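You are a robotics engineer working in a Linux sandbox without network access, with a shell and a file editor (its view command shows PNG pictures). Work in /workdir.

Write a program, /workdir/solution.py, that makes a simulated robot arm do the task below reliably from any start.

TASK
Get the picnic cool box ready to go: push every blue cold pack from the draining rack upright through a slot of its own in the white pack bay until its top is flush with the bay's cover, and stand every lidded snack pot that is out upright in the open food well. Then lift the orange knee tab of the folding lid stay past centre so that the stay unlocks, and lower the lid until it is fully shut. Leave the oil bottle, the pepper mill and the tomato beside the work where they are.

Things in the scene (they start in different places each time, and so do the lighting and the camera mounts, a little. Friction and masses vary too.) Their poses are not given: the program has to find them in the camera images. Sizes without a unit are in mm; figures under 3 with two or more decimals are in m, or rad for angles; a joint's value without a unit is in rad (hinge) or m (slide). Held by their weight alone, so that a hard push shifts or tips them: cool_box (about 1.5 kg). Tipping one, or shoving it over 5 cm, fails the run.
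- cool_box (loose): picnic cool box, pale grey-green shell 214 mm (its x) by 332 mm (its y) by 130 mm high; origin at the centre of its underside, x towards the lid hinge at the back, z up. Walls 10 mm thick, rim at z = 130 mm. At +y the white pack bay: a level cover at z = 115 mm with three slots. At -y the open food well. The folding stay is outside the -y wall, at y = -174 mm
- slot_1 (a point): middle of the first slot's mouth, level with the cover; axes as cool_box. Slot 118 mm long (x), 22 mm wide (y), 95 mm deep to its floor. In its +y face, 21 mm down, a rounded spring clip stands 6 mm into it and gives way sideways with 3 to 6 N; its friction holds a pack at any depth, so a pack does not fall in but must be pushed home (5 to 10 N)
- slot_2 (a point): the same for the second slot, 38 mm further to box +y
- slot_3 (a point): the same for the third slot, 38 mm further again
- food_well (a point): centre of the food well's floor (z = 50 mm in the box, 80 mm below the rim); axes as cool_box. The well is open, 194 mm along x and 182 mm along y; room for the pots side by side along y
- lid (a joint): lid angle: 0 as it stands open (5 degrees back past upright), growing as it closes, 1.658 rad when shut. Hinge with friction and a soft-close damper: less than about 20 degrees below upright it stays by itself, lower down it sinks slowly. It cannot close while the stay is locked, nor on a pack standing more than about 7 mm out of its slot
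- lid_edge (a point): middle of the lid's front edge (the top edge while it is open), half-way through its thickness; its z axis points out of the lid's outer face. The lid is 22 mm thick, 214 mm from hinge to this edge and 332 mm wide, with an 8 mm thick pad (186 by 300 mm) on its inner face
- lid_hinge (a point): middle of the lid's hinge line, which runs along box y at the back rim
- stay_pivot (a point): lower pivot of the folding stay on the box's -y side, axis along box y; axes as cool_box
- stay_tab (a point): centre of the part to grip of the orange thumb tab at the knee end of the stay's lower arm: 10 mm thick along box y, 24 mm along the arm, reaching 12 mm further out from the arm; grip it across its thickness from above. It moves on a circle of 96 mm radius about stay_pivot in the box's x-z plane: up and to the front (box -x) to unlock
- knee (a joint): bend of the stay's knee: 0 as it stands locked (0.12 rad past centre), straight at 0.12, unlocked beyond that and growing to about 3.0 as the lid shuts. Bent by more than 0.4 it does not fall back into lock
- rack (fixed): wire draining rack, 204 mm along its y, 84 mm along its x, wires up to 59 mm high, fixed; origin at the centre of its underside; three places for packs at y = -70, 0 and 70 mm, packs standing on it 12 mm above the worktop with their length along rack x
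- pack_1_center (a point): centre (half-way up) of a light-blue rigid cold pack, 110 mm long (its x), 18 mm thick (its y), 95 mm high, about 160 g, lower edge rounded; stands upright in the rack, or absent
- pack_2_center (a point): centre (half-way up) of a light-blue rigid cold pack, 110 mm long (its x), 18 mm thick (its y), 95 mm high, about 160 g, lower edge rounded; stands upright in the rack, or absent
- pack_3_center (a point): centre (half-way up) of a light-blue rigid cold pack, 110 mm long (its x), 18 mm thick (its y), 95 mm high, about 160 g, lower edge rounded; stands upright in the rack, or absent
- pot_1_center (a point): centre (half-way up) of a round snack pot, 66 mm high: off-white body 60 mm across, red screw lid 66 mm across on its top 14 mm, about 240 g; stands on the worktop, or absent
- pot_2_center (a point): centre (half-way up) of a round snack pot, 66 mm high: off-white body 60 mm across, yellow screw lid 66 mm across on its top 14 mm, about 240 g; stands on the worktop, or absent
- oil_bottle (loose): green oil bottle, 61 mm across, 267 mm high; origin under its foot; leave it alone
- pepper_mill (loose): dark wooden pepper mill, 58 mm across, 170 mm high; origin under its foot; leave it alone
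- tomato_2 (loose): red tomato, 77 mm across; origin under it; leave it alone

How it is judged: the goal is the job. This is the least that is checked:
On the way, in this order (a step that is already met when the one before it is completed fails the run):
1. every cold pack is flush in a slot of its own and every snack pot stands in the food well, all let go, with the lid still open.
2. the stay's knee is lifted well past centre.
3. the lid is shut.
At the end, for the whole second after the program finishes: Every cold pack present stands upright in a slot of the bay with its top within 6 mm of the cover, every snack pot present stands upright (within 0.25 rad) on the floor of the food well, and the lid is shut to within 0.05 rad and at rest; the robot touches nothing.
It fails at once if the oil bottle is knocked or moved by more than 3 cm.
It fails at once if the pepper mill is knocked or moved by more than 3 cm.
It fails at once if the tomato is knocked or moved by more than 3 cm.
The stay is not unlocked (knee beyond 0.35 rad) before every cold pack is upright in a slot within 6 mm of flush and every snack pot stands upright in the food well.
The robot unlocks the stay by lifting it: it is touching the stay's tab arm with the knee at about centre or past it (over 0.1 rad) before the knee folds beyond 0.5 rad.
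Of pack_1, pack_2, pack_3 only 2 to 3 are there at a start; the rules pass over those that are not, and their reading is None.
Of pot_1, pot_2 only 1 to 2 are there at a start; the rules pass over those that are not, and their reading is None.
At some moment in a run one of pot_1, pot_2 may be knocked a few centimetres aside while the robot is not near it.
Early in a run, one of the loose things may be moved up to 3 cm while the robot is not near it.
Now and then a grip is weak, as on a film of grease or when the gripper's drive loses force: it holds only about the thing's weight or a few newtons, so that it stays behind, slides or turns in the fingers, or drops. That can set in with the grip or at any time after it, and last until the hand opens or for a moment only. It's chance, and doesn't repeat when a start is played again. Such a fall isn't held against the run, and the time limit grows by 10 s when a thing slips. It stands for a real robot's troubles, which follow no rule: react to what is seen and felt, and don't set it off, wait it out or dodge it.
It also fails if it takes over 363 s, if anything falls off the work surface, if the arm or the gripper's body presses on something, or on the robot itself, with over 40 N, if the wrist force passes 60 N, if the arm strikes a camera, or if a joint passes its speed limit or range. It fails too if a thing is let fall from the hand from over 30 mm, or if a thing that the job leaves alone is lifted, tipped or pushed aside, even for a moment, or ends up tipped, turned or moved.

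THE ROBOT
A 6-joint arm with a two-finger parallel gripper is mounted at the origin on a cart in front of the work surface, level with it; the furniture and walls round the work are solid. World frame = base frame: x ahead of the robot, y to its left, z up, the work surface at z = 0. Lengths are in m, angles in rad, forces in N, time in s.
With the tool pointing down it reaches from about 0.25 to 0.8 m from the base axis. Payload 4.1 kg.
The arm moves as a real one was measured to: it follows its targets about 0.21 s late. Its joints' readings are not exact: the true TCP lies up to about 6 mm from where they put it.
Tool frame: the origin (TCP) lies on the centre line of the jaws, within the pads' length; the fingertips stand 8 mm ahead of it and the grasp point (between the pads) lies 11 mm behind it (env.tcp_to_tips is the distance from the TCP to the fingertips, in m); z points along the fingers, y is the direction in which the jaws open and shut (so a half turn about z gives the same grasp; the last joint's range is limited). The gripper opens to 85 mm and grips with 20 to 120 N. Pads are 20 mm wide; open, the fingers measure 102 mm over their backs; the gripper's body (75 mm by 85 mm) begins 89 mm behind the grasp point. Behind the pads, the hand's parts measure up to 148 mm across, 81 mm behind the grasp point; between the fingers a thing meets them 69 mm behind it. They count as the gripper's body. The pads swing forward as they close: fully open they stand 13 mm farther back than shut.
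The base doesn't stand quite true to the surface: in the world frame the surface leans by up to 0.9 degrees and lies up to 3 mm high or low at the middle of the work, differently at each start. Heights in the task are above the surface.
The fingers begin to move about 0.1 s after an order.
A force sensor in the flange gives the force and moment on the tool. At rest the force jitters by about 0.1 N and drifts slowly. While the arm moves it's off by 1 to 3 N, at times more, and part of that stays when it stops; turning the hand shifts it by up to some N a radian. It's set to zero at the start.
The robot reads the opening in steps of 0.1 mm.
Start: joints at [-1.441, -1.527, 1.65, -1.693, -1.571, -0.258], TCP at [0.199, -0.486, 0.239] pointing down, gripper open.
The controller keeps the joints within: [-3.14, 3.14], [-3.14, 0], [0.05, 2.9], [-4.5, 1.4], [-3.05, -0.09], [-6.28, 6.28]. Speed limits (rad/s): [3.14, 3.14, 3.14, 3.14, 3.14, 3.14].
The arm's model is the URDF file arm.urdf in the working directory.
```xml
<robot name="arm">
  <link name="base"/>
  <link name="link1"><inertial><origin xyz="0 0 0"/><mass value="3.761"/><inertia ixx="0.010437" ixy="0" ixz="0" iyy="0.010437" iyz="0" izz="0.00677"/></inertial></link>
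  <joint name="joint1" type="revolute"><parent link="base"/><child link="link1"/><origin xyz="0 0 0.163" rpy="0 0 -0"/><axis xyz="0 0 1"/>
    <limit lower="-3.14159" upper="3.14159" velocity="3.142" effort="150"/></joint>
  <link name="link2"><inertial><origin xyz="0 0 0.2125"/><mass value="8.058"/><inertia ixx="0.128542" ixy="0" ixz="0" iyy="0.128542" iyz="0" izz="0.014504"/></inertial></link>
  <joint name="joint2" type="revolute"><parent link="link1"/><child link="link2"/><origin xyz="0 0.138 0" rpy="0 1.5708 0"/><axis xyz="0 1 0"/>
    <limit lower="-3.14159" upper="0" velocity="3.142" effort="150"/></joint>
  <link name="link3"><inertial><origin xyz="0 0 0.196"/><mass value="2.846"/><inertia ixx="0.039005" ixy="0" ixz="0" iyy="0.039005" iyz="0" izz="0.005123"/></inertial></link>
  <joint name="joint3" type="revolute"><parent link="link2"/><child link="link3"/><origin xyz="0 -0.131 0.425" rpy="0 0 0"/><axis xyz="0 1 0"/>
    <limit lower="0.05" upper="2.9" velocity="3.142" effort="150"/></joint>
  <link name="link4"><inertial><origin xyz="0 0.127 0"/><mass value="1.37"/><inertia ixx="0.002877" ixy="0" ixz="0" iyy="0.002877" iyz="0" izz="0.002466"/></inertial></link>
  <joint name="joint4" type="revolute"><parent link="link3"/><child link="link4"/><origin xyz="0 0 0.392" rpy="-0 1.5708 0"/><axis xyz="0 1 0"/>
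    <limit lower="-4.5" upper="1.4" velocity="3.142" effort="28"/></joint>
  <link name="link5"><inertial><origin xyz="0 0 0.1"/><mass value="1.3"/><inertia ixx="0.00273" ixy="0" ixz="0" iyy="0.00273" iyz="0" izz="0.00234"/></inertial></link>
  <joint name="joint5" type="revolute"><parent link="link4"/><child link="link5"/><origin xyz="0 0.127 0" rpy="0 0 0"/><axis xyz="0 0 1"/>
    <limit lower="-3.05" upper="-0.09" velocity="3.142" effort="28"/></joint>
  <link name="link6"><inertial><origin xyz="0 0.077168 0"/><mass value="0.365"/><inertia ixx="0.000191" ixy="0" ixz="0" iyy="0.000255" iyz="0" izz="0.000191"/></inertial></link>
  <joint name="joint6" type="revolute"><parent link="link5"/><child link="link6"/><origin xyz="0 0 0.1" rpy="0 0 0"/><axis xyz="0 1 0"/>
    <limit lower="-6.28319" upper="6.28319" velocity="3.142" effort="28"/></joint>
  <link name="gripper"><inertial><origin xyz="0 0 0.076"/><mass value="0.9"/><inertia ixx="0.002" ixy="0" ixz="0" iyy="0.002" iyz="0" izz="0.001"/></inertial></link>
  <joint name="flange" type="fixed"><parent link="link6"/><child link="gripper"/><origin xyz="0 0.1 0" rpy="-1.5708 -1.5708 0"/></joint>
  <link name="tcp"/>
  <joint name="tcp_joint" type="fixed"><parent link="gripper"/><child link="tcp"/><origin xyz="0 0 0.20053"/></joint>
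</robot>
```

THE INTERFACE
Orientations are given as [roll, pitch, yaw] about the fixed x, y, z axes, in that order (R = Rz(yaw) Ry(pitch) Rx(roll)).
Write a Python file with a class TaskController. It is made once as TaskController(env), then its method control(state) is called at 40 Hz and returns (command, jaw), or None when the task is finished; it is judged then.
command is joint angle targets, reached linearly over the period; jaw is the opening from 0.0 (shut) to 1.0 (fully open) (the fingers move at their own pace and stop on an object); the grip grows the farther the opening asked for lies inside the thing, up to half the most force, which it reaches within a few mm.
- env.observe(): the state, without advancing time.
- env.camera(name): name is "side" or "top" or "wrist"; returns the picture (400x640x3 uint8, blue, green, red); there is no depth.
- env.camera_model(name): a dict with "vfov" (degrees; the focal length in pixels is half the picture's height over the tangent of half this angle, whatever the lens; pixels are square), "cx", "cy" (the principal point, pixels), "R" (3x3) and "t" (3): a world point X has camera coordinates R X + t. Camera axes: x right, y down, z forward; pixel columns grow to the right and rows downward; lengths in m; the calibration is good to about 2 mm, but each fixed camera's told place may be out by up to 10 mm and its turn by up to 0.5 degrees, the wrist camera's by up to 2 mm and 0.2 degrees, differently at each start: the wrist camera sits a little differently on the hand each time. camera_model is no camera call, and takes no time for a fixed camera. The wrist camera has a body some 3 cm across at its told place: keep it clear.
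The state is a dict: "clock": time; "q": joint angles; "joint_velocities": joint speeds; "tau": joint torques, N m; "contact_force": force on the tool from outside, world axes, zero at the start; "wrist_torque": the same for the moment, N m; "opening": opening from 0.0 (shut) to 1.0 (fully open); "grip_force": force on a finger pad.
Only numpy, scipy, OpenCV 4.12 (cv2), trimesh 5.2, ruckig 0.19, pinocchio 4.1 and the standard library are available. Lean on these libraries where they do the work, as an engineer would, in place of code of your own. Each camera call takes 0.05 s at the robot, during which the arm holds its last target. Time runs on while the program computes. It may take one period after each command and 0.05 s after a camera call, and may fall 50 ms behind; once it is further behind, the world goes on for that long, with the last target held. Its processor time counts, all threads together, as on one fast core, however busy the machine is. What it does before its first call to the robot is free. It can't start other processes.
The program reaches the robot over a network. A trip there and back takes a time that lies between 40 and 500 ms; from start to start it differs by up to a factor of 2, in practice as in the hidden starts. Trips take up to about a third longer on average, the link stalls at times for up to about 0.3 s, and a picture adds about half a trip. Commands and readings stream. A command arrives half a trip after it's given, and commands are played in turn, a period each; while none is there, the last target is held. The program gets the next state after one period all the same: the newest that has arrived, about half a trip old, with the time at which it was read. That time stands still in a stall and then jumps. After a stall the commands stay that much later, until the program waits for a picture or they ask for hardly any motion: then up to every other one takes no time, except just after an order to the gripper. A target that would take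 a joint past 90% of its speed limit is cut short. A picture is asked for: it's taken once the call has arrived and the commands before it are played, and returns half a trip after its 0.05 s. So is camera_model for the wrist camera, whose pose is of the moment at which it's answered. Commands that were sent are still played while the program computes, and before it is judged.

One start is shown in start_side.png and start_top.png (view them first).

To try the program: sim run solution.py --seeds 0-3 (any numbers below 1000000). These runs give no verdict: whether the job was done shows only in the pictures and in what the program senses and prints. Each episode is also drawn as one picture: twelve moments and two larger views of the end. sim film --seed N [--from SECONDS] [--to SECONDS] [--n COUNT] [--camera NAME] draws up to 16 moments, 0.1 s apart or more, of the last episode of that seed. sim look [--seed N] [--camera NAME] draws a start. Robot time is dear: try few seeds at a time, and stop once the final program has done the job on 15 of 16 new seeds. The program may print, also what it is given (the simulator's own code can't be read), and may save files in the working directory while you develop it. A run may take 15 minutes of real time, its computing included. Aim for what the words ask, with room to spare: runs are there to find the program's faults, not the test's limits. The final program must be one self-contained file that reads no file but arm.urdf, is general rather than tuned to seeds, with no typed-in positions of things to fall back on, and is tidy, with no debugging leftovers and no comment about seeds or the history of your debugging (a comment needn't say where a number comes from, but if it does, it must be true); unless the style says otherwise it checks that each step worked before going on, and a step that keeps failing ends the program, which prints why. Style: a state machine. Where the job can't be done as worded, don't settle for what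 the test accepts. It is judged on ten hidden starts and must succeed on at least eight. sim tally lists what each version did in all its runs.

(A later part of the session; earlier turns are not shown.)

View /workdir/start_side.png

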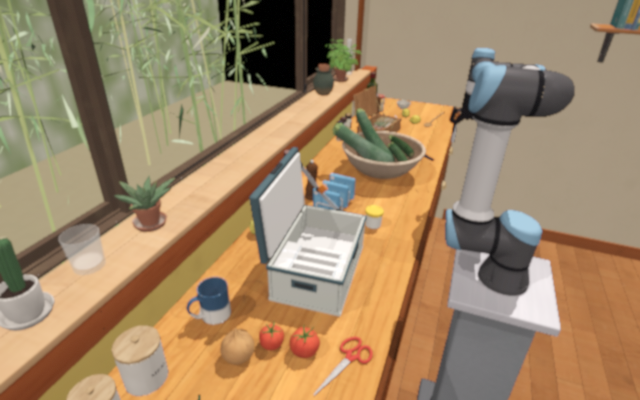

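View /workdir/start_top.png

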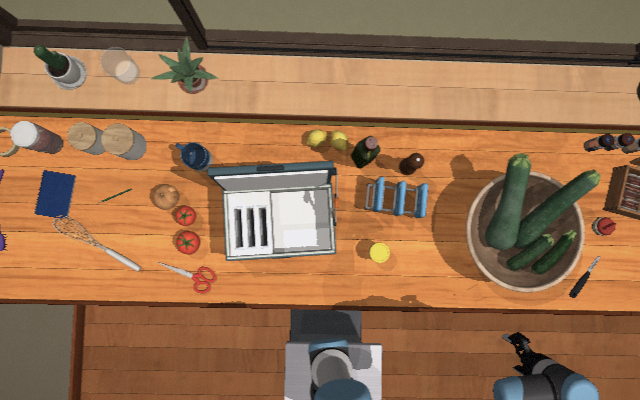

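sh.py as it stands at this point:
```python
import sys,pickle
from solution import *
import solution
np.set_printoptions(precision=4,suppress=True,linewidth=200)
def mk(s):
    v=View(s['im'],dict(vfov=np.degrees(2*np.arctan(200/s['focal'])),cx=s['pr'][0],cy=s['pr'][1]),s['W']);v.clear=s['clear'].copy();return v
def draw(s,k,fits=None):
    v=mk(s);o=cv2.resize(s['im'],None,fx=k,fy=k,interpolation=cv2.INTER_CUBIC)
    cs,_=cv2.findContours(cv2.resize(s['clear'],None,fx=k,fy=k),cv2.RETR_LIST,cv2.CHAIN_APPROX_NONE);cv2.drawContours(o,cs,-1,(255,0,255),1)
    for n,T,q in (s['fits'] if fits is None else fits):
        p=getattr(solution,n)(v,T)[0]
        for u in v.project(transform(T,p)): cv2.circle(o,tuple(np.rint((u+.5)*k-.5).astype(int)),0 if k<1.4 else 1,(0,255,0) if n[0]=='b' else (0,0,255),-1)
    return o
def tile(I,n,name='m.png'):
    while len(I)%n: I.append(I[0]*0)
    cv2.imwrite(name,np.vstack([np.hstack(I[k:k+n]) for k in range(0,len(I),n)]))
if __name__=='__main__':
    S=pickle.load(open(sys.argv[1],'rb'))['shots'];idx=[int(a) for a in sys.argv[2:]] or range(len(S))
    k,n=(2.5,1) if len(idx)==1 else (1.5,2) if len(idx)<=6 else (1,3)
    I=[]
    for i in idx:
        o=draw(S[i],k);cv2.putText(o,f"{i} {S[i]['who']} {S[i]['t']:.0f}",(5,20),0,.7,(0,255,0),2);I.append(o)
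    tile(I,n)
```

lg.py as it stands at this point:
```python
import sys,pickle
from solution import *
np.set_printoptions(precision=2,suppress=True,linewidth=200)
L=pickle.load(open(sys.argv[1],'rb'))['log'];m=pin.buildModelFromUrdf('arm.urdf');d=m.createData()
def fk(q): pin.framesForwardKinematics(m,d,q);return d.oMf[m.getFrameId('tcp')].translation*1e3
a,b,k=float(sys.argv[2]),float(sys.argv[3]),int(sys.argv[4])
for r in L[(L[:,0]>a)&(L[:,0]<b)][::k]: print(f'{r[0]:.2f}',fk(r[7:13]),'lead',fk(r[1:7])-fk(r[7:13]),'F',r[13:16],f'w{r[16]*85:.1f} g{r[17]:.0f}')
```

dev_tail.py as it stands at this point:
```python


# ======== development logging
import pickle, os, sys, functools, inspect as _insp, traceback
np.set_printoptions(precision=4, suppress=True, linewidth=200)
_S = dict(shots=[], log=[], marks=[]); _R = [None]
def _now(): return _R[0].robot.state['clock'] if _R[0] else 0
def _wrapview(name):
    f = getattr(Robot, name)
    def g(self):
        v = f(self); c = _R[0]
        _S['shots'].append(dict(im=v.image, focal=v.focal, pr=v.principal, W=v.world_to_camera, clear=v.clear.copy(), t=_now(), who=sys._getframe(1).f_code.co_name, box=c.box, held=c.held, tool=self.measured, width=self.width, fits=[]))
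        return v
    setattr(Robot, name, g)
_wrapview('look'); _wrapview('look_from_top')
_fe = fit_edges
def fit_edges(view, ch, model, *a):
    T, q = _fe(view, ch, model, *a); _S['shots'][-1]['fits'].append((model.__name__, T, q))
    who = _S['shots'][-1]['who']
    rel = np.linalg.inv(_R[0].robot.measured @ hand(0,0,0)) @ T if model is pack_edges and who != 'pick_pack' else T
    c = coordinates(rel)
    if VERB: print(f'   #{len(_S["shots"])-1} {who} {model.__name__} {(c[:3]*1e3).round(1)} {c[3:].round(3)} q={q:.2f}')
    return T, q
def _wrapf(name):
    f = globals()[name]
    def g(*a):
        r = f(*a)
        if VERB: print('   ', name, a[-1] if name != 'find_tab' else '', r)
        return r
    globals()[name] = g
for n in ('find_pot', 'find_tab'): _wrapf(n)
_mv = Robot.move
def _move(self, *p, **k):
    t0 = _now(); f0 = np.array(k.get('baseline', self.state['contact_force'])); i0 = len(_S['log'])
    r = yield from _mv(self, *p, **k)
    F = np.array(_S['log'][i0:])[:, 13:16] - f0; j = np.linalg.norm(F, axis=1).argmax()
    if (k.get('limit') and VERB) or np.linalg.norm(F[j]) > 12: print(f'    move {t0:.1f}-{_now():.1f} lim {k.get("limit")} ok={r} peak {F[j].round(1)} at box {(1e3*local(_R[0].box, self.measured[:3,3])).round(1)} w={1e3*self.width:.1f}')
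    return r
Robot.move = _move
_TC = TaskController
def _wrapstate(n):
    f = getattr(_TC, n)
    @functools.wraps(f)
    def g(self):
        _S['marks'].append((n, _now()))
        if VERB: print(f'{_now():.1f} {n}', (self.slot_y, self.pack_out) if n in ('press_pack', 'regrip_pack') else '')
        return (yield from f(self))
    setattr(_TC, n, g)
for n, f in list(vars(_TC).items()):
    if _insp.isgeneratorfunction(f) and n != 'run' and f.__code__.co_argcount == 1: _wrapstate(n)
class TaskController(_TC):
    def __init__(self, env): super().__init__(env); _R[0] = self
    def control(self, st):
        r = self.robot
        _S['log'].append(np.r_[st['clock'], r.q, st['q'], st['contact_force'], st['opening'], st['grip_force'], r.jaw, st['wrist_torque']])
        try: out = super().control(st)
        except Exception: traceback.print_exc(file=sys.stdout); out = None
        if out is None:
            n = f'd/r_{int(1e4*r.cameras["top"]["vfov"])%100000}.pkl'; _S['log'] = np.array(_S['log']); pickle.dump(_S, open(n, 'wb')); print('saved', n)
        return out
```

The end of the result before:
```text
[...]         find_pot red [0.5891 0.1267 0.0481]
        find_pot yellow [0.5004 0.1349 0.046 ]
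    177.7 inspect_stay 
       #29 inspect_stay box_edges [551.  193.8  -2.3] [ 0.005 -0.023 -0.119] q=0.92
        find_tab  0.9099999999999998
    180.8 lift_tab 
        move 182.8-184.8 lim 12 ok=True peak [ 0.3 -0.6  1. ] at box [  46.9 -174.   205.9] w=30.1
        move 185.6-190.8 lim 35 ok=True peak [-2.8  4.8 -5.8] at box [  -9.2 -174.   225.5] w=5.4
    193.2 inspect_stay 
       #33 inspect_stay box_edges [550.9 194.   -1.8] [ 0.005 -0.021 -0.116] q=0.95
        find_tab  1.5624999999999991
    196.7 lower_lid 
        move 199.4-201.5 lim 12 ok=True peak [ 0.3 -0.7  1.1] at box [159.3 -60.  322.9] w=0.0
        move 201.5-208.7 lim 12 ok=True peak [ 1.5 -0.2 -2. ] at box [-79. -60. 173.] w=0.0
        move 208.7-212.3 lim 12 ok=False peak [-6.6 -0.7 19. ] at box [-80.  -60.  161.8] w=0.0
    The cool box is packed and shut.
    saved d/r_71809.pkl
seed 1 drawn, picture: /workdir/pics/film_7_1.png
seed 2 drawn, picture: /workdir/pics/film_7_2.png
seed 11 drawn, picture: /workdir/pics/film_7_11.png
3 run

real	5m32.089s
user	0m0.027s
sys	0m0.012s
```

View /workdir/pics/film_7_11.png

```bash
cd /workdir; sed -i 's/r.cameras\["top"\]\["vfov"\]/r.cameras["top"]["t"][0]*100/' dev_tail.py; sim film --seed 1 --from 160 --to 175 --n 8 --camera wrist;  sim film --seed 1 --from 158 --to 175 --n 8 --camera side; python sh.py d/r_71809.pkl; ls -t pics | head -3
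```

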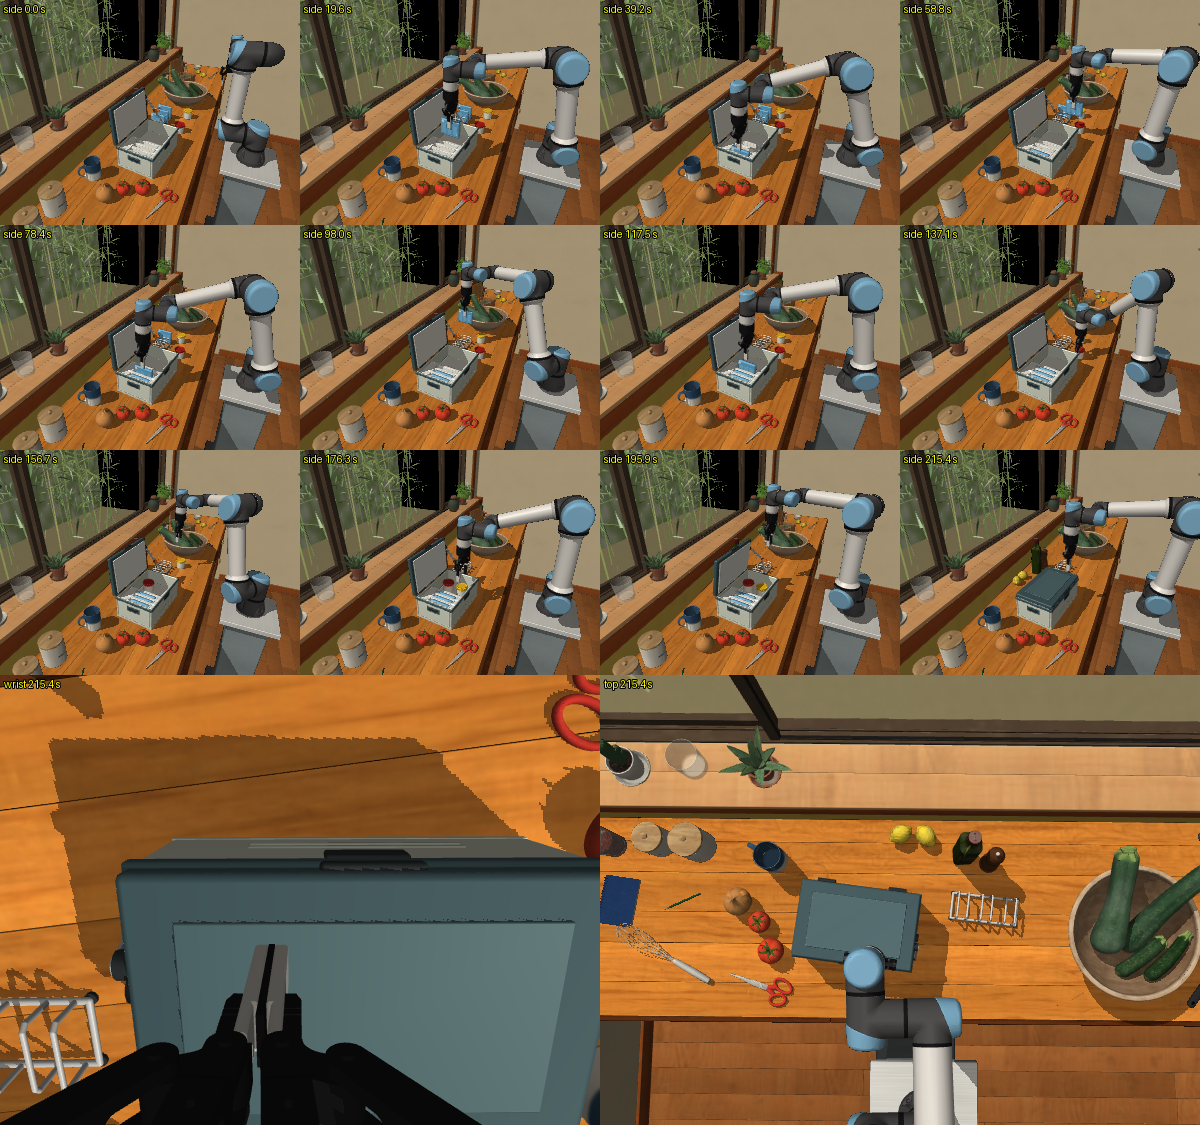

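```text
picture: /workdir/pics/part_0_1.png
picture: /workdir/pics/part_1_1.png
part_1_1.png
part_0_1.png
film_7_11.png
```

View /workdir/pics/part_0_1.png

View /workdir/pics/part_1_1.png

```bash
cd /workdir; cp d/r_71809.pkl d/s11.pkl; python sh.py d/s11.pkl 6 21 29 31 32 33; python lg.py d/s11.pkl 185 192 10;python lg.py d/s11.pkl 201 213 16
```

View /workdir/m.png

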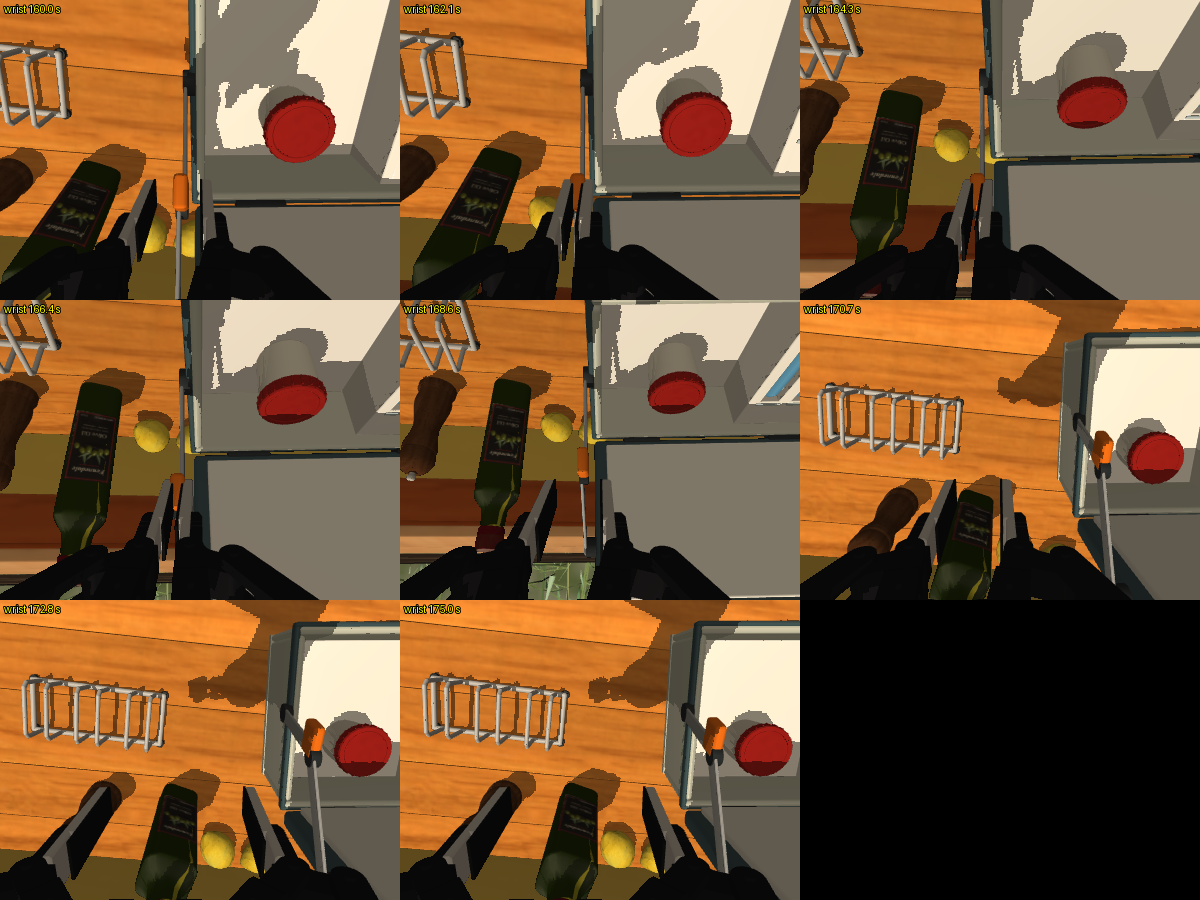

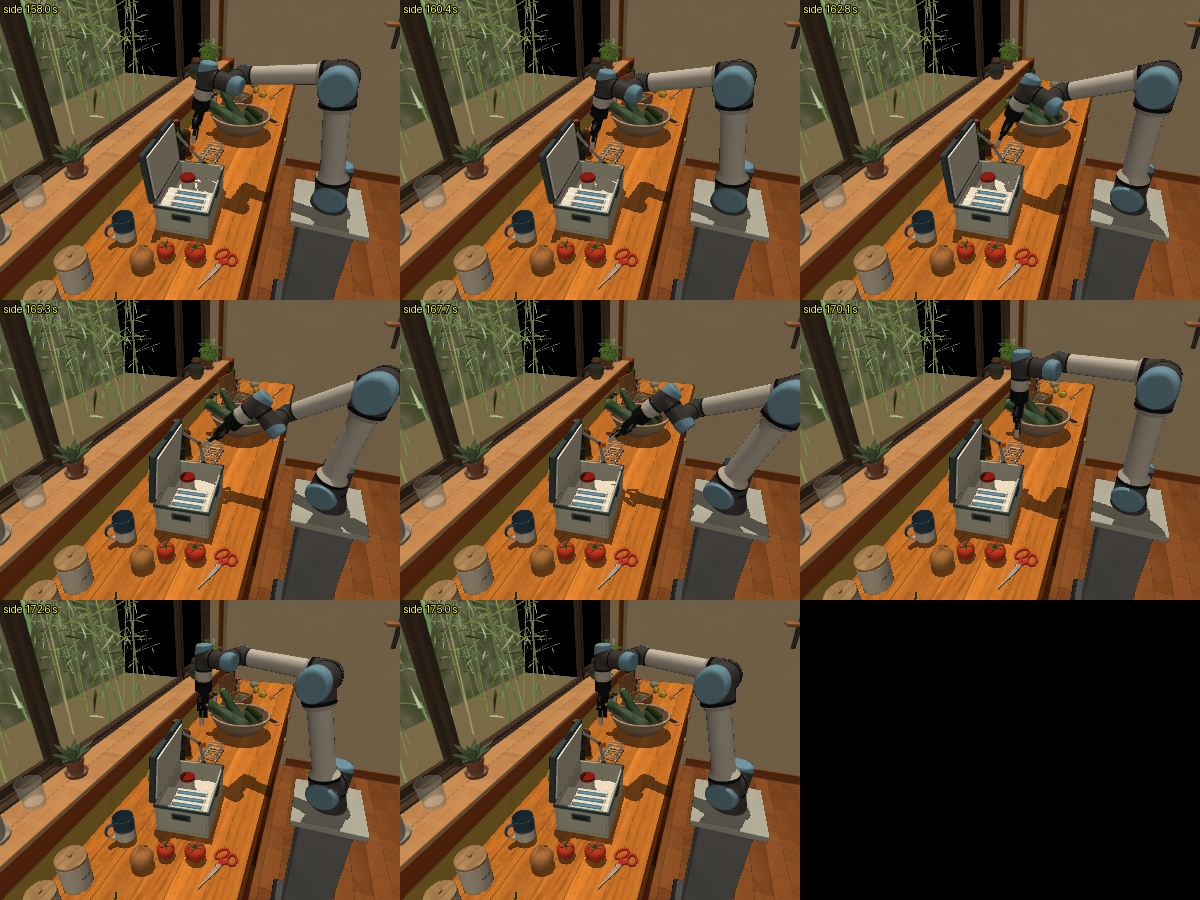

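```text
185.01 [572.05  15.05 203.69] lead [ 0.   -0.01 -0.01] F [-2.22  2.98  0.25] w30.1 g0
185.26 [572.12  14.63 203.96] lead [-0.06  0.42 -0.28] F [-4.95  0.3   3.77] w5.4 g63
185.49 [572.11  14.63 203.96] lead [-0.06  0.41 -0.29] F [-4.34  0.11  3.14] w5.4 g63
186.01 [572.12  14.64 203.97] lead [-0.63  0.47  0.1 ] F [-4.6   0.46  3.25] w5.4 g63
186.26 [571.9  14.6 204.1] lead [-4.34  0.97  2.69] F [-2.39 -0.15  1.92] w5.4 g63
186.52 [568.97  14.98 206.01] lead [-5.65  1.08  3.4 ] F [-2.57  0.48  1.38] w5.4 g62
186.77 [564.95  15.49 208.52] lead [-5.97  1.08  3.3 ] F [-2.27  1.22  0.62] w5.4 g62
187.02 [560.63  16.04 210.94] lead [-6.11  1.05  3.07] F [-3.2   1.38  0.13] w5.4 g62
187.27 [556.17  16.61 213.14] lead [-6.23  1.02  2.81] F [-3.94  1.83 -0.21] w5.4 g63
187.51 [551.76  17.17 215.03] lead [-6.49  1.01  2.59] F [-3.5   1.61 -0.82] w5.4 g63
187.75 [547.27  17.74 216.71] lead [-6.75  1.    2.37] F [-5.11  2.41 -1.46] w5.4 g63
188.01 [542.38  18.36 218.26] lead [-6.67  0.95  2.04] F [-5.85  2.71 -1.27] w5.4 g63
188.27 [537.42  18.99 219.55] lead [-6.59  0.9   1.68] F [-5.7   3.25 -1.31] w5.4 g63
188.51 [532.72  19.58 220.51] lead [-6.82  0.89  1.39] F [-6.42  4.07 -1.94] w5.4 g63
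188.75 [527.99  20.18 221.24] lead [-7.03  0.89  1.1 ] F [-6.55  3.73 -2.46] w5.4 g63
189.02 [522.74  20.84 221.76] lead [-6.3   0.77  0.77] F [-7.1   4.86 -1.82] w5.4 g63
189.27 [518.    21.43 221.99] lead [-1.94  0.22  0.57] F [-7.41  4.34 -1.81] w5.4 g63
189.52 [516.12  21.67 222.11] lead [-0.06 -0.02  0.44] F [-7.63  4.44 -2.41] w5.4 g63
189.77 [515.89  21.71 222.11] lead [ 0.18 -0.06  0.44] F [-7.01  4.23 -2.59] w5.4 g63
190.02 [515.86  21.71 222.11] lead [ 0.2  -0.06  0.44] F [-7.2   4.52 -2.65] w5.4 g63
190.27 [515.86  21.7  222.11] lead [ 0.2  -0.06  0.44] F [-6.91  4.32 -2.48] w5.4 g63
190.50 [515.87  21.7  222.12] lead [ 0.2  -0.05  0.43] F [-7.08  4.36 -2.56] w5.4 g63
190.66 [515.86  21.7  222.12] lead [ 0.2  -0.05  0.44] F [-7.12  4.4  -2.6 ] w5.4 g63
191.30 [515.86  21.7  222.11] lead [ 0.2  -0.06  0.44] F [-7.16  4.36 -2.57] w5.4 g63
191.55 [516.06  21.65 222.55] lead [-0.   -0.    0.01] F [-4.61  3.63 -2.  ] w29.8 g0
191.78 [516.06  21.64 222.55] lead [-3.12  0.37  2.92] F [-4.38  3.89 -1.84] w30.1 g0
201.02 [695.31 115.15 331.25] lead [-0.03 -0.   -7.3 ] F [-2.68  3.57 -0.48] w0.0 g0
201.43 [695.26 115.15 324.16] lead [ 0.01 -0.   -0.21] F [-2.94  3.02  0.23] w0.0 g0
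201.74 [695.27 115.15 323.96] lead [-7.41  0.86  0.79] F [-2.62  3.03  0.65] w0.0 g0
202.22 [687.23 116.08 324.78] lead [-19.12   2.23   2.1 ] F [-2.71  4.07 -0.9 ] w0.0 g0
202.62 [668.2  118.3  326.91] lead [-19.9    2.31   1.3 ] F [-2.56  3.33 -0.14] w0.0 g0
203.02 [648.45 120.59 328.12] lead [-19.99   2.33  -0.65] F [-1.79  3.58  0.1 ] w0.0 g0
203.42 [628.61 122.91 327.39] lead [-19.79   2.32  -2.78] F [-2.01  3.4  -0.31] w0.0 g0
203.81 [609.37 125.18 324.68] lead [-19.8    2.33  -4.91] F [-2.15  3.86 -1.12] w0.0 g0
204.22 [589.7  127.51 319.7 ] lead [-18.72   2.2   -6.93] F [-2.31  3.57  0.21] w0.0 g0
204.62 [570.74 129.75 312.54] lead [-17.49   2.07  -8.74] F [-2.28  3.64  0.31] w0.0 g0
205.02 [553.38 131.82 303.77] lead [-16.82   2.01 -10.8 ] F [-2.87  3.61  0.14] w0.0 g0
205.42 [536.74 133.81 292.92] lead [-15.52   1.87 -12.6 ] F [-1.91  4.02 -0.07] w0.0 g0
205.81 [521.66 135.63 280.59] lead [-14.39   1.75 -14.48] F [-1.91  3.08 -0.17] w0.0 g0
206.22 [507.41 137.37 266.1 ] lead [-12.49   1.53 -15.63] F [-1.83  3.46  1.03] w0.0 g0
206.62 [495.11 138.88 250.46] lead [-10.71   1.33 -16.92] F [-1.98  2.91  0.59] w0.0 g0
207.02 [484.56 140.19 233.57] lead [ -9.02   1.14 -17.92] F [-0.82  2.83  0.64] w0.0 g0
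207.42 [475.71 141.31 215.7 ] lead [ -7.22   0.93 -18.72] F [-1.73  3.75  1.28] w0.0 g0
207.81 [468.81 142.21 197.42] lead [ -5.3    0.71 -19.78] F [-0.99  3.1   0.29] w0.0 g0
208.22 [463.64 142.91 177.74] lead [-1.83  0.25 -8.63] F [-1.8   3.73  0.47] w0.0 g0
208.62 [461.86 143.15 169.39] lead [-0.06  0.01 -0.29] F [-1.35  3.57  0.61] w0.0 g0
209.02 [461.81 143.17 169.11] lead [-0.11  0.02 -1.4 ] F [-1.57  3.44  0.73] w0.0 g0
209.38 [461.69 143.19 167.54] lead [-0.13  0.02 -1.83] F [-1.78  3.74  0.82] w0.0 g0
209.79 [461.57 143.21 165.95] lead [-0.13  0.02 -1.84] F [-1.5   3.68  0.31] w0.0 g0
210.21 [461.44 143.23 164.14] lead [-0.13  0.02 -1.82] F [-1.75  3.55 -0.11] w0.0 g0
210.61 [461.3  143.26 162.1 ] lead [-0.13  0.02 -1.77] F [-1.26  3.82  0.64] w0.0 g0
211.02 [461.14 143.29 159.95] lead [-0.13  0.02 -1.81] F [-1.54  3.41  0.5 ] w0.0 g0
211.29 [461.04 143.3  158.53] lead [-0.15  0.03 -1.99] F [-1.29  3.4   0.86] w0.0 g0
211.80 [461.07 143.32 157.67] lead [-0.02 -0.01  0.1 ] F [-9.36  2.64 18.87] w0.0 g9
212.20 [461.04 143.3  157.92] lead [ 0.01  0.02 -0.14] F [-3.58  3.03  4.84] w0.0 g2
212.62 [461.04 143.3  157.94] lead [ 0.01  0.01 12.71] F [-3.21  3.66  4.14] w0.0 g2
```

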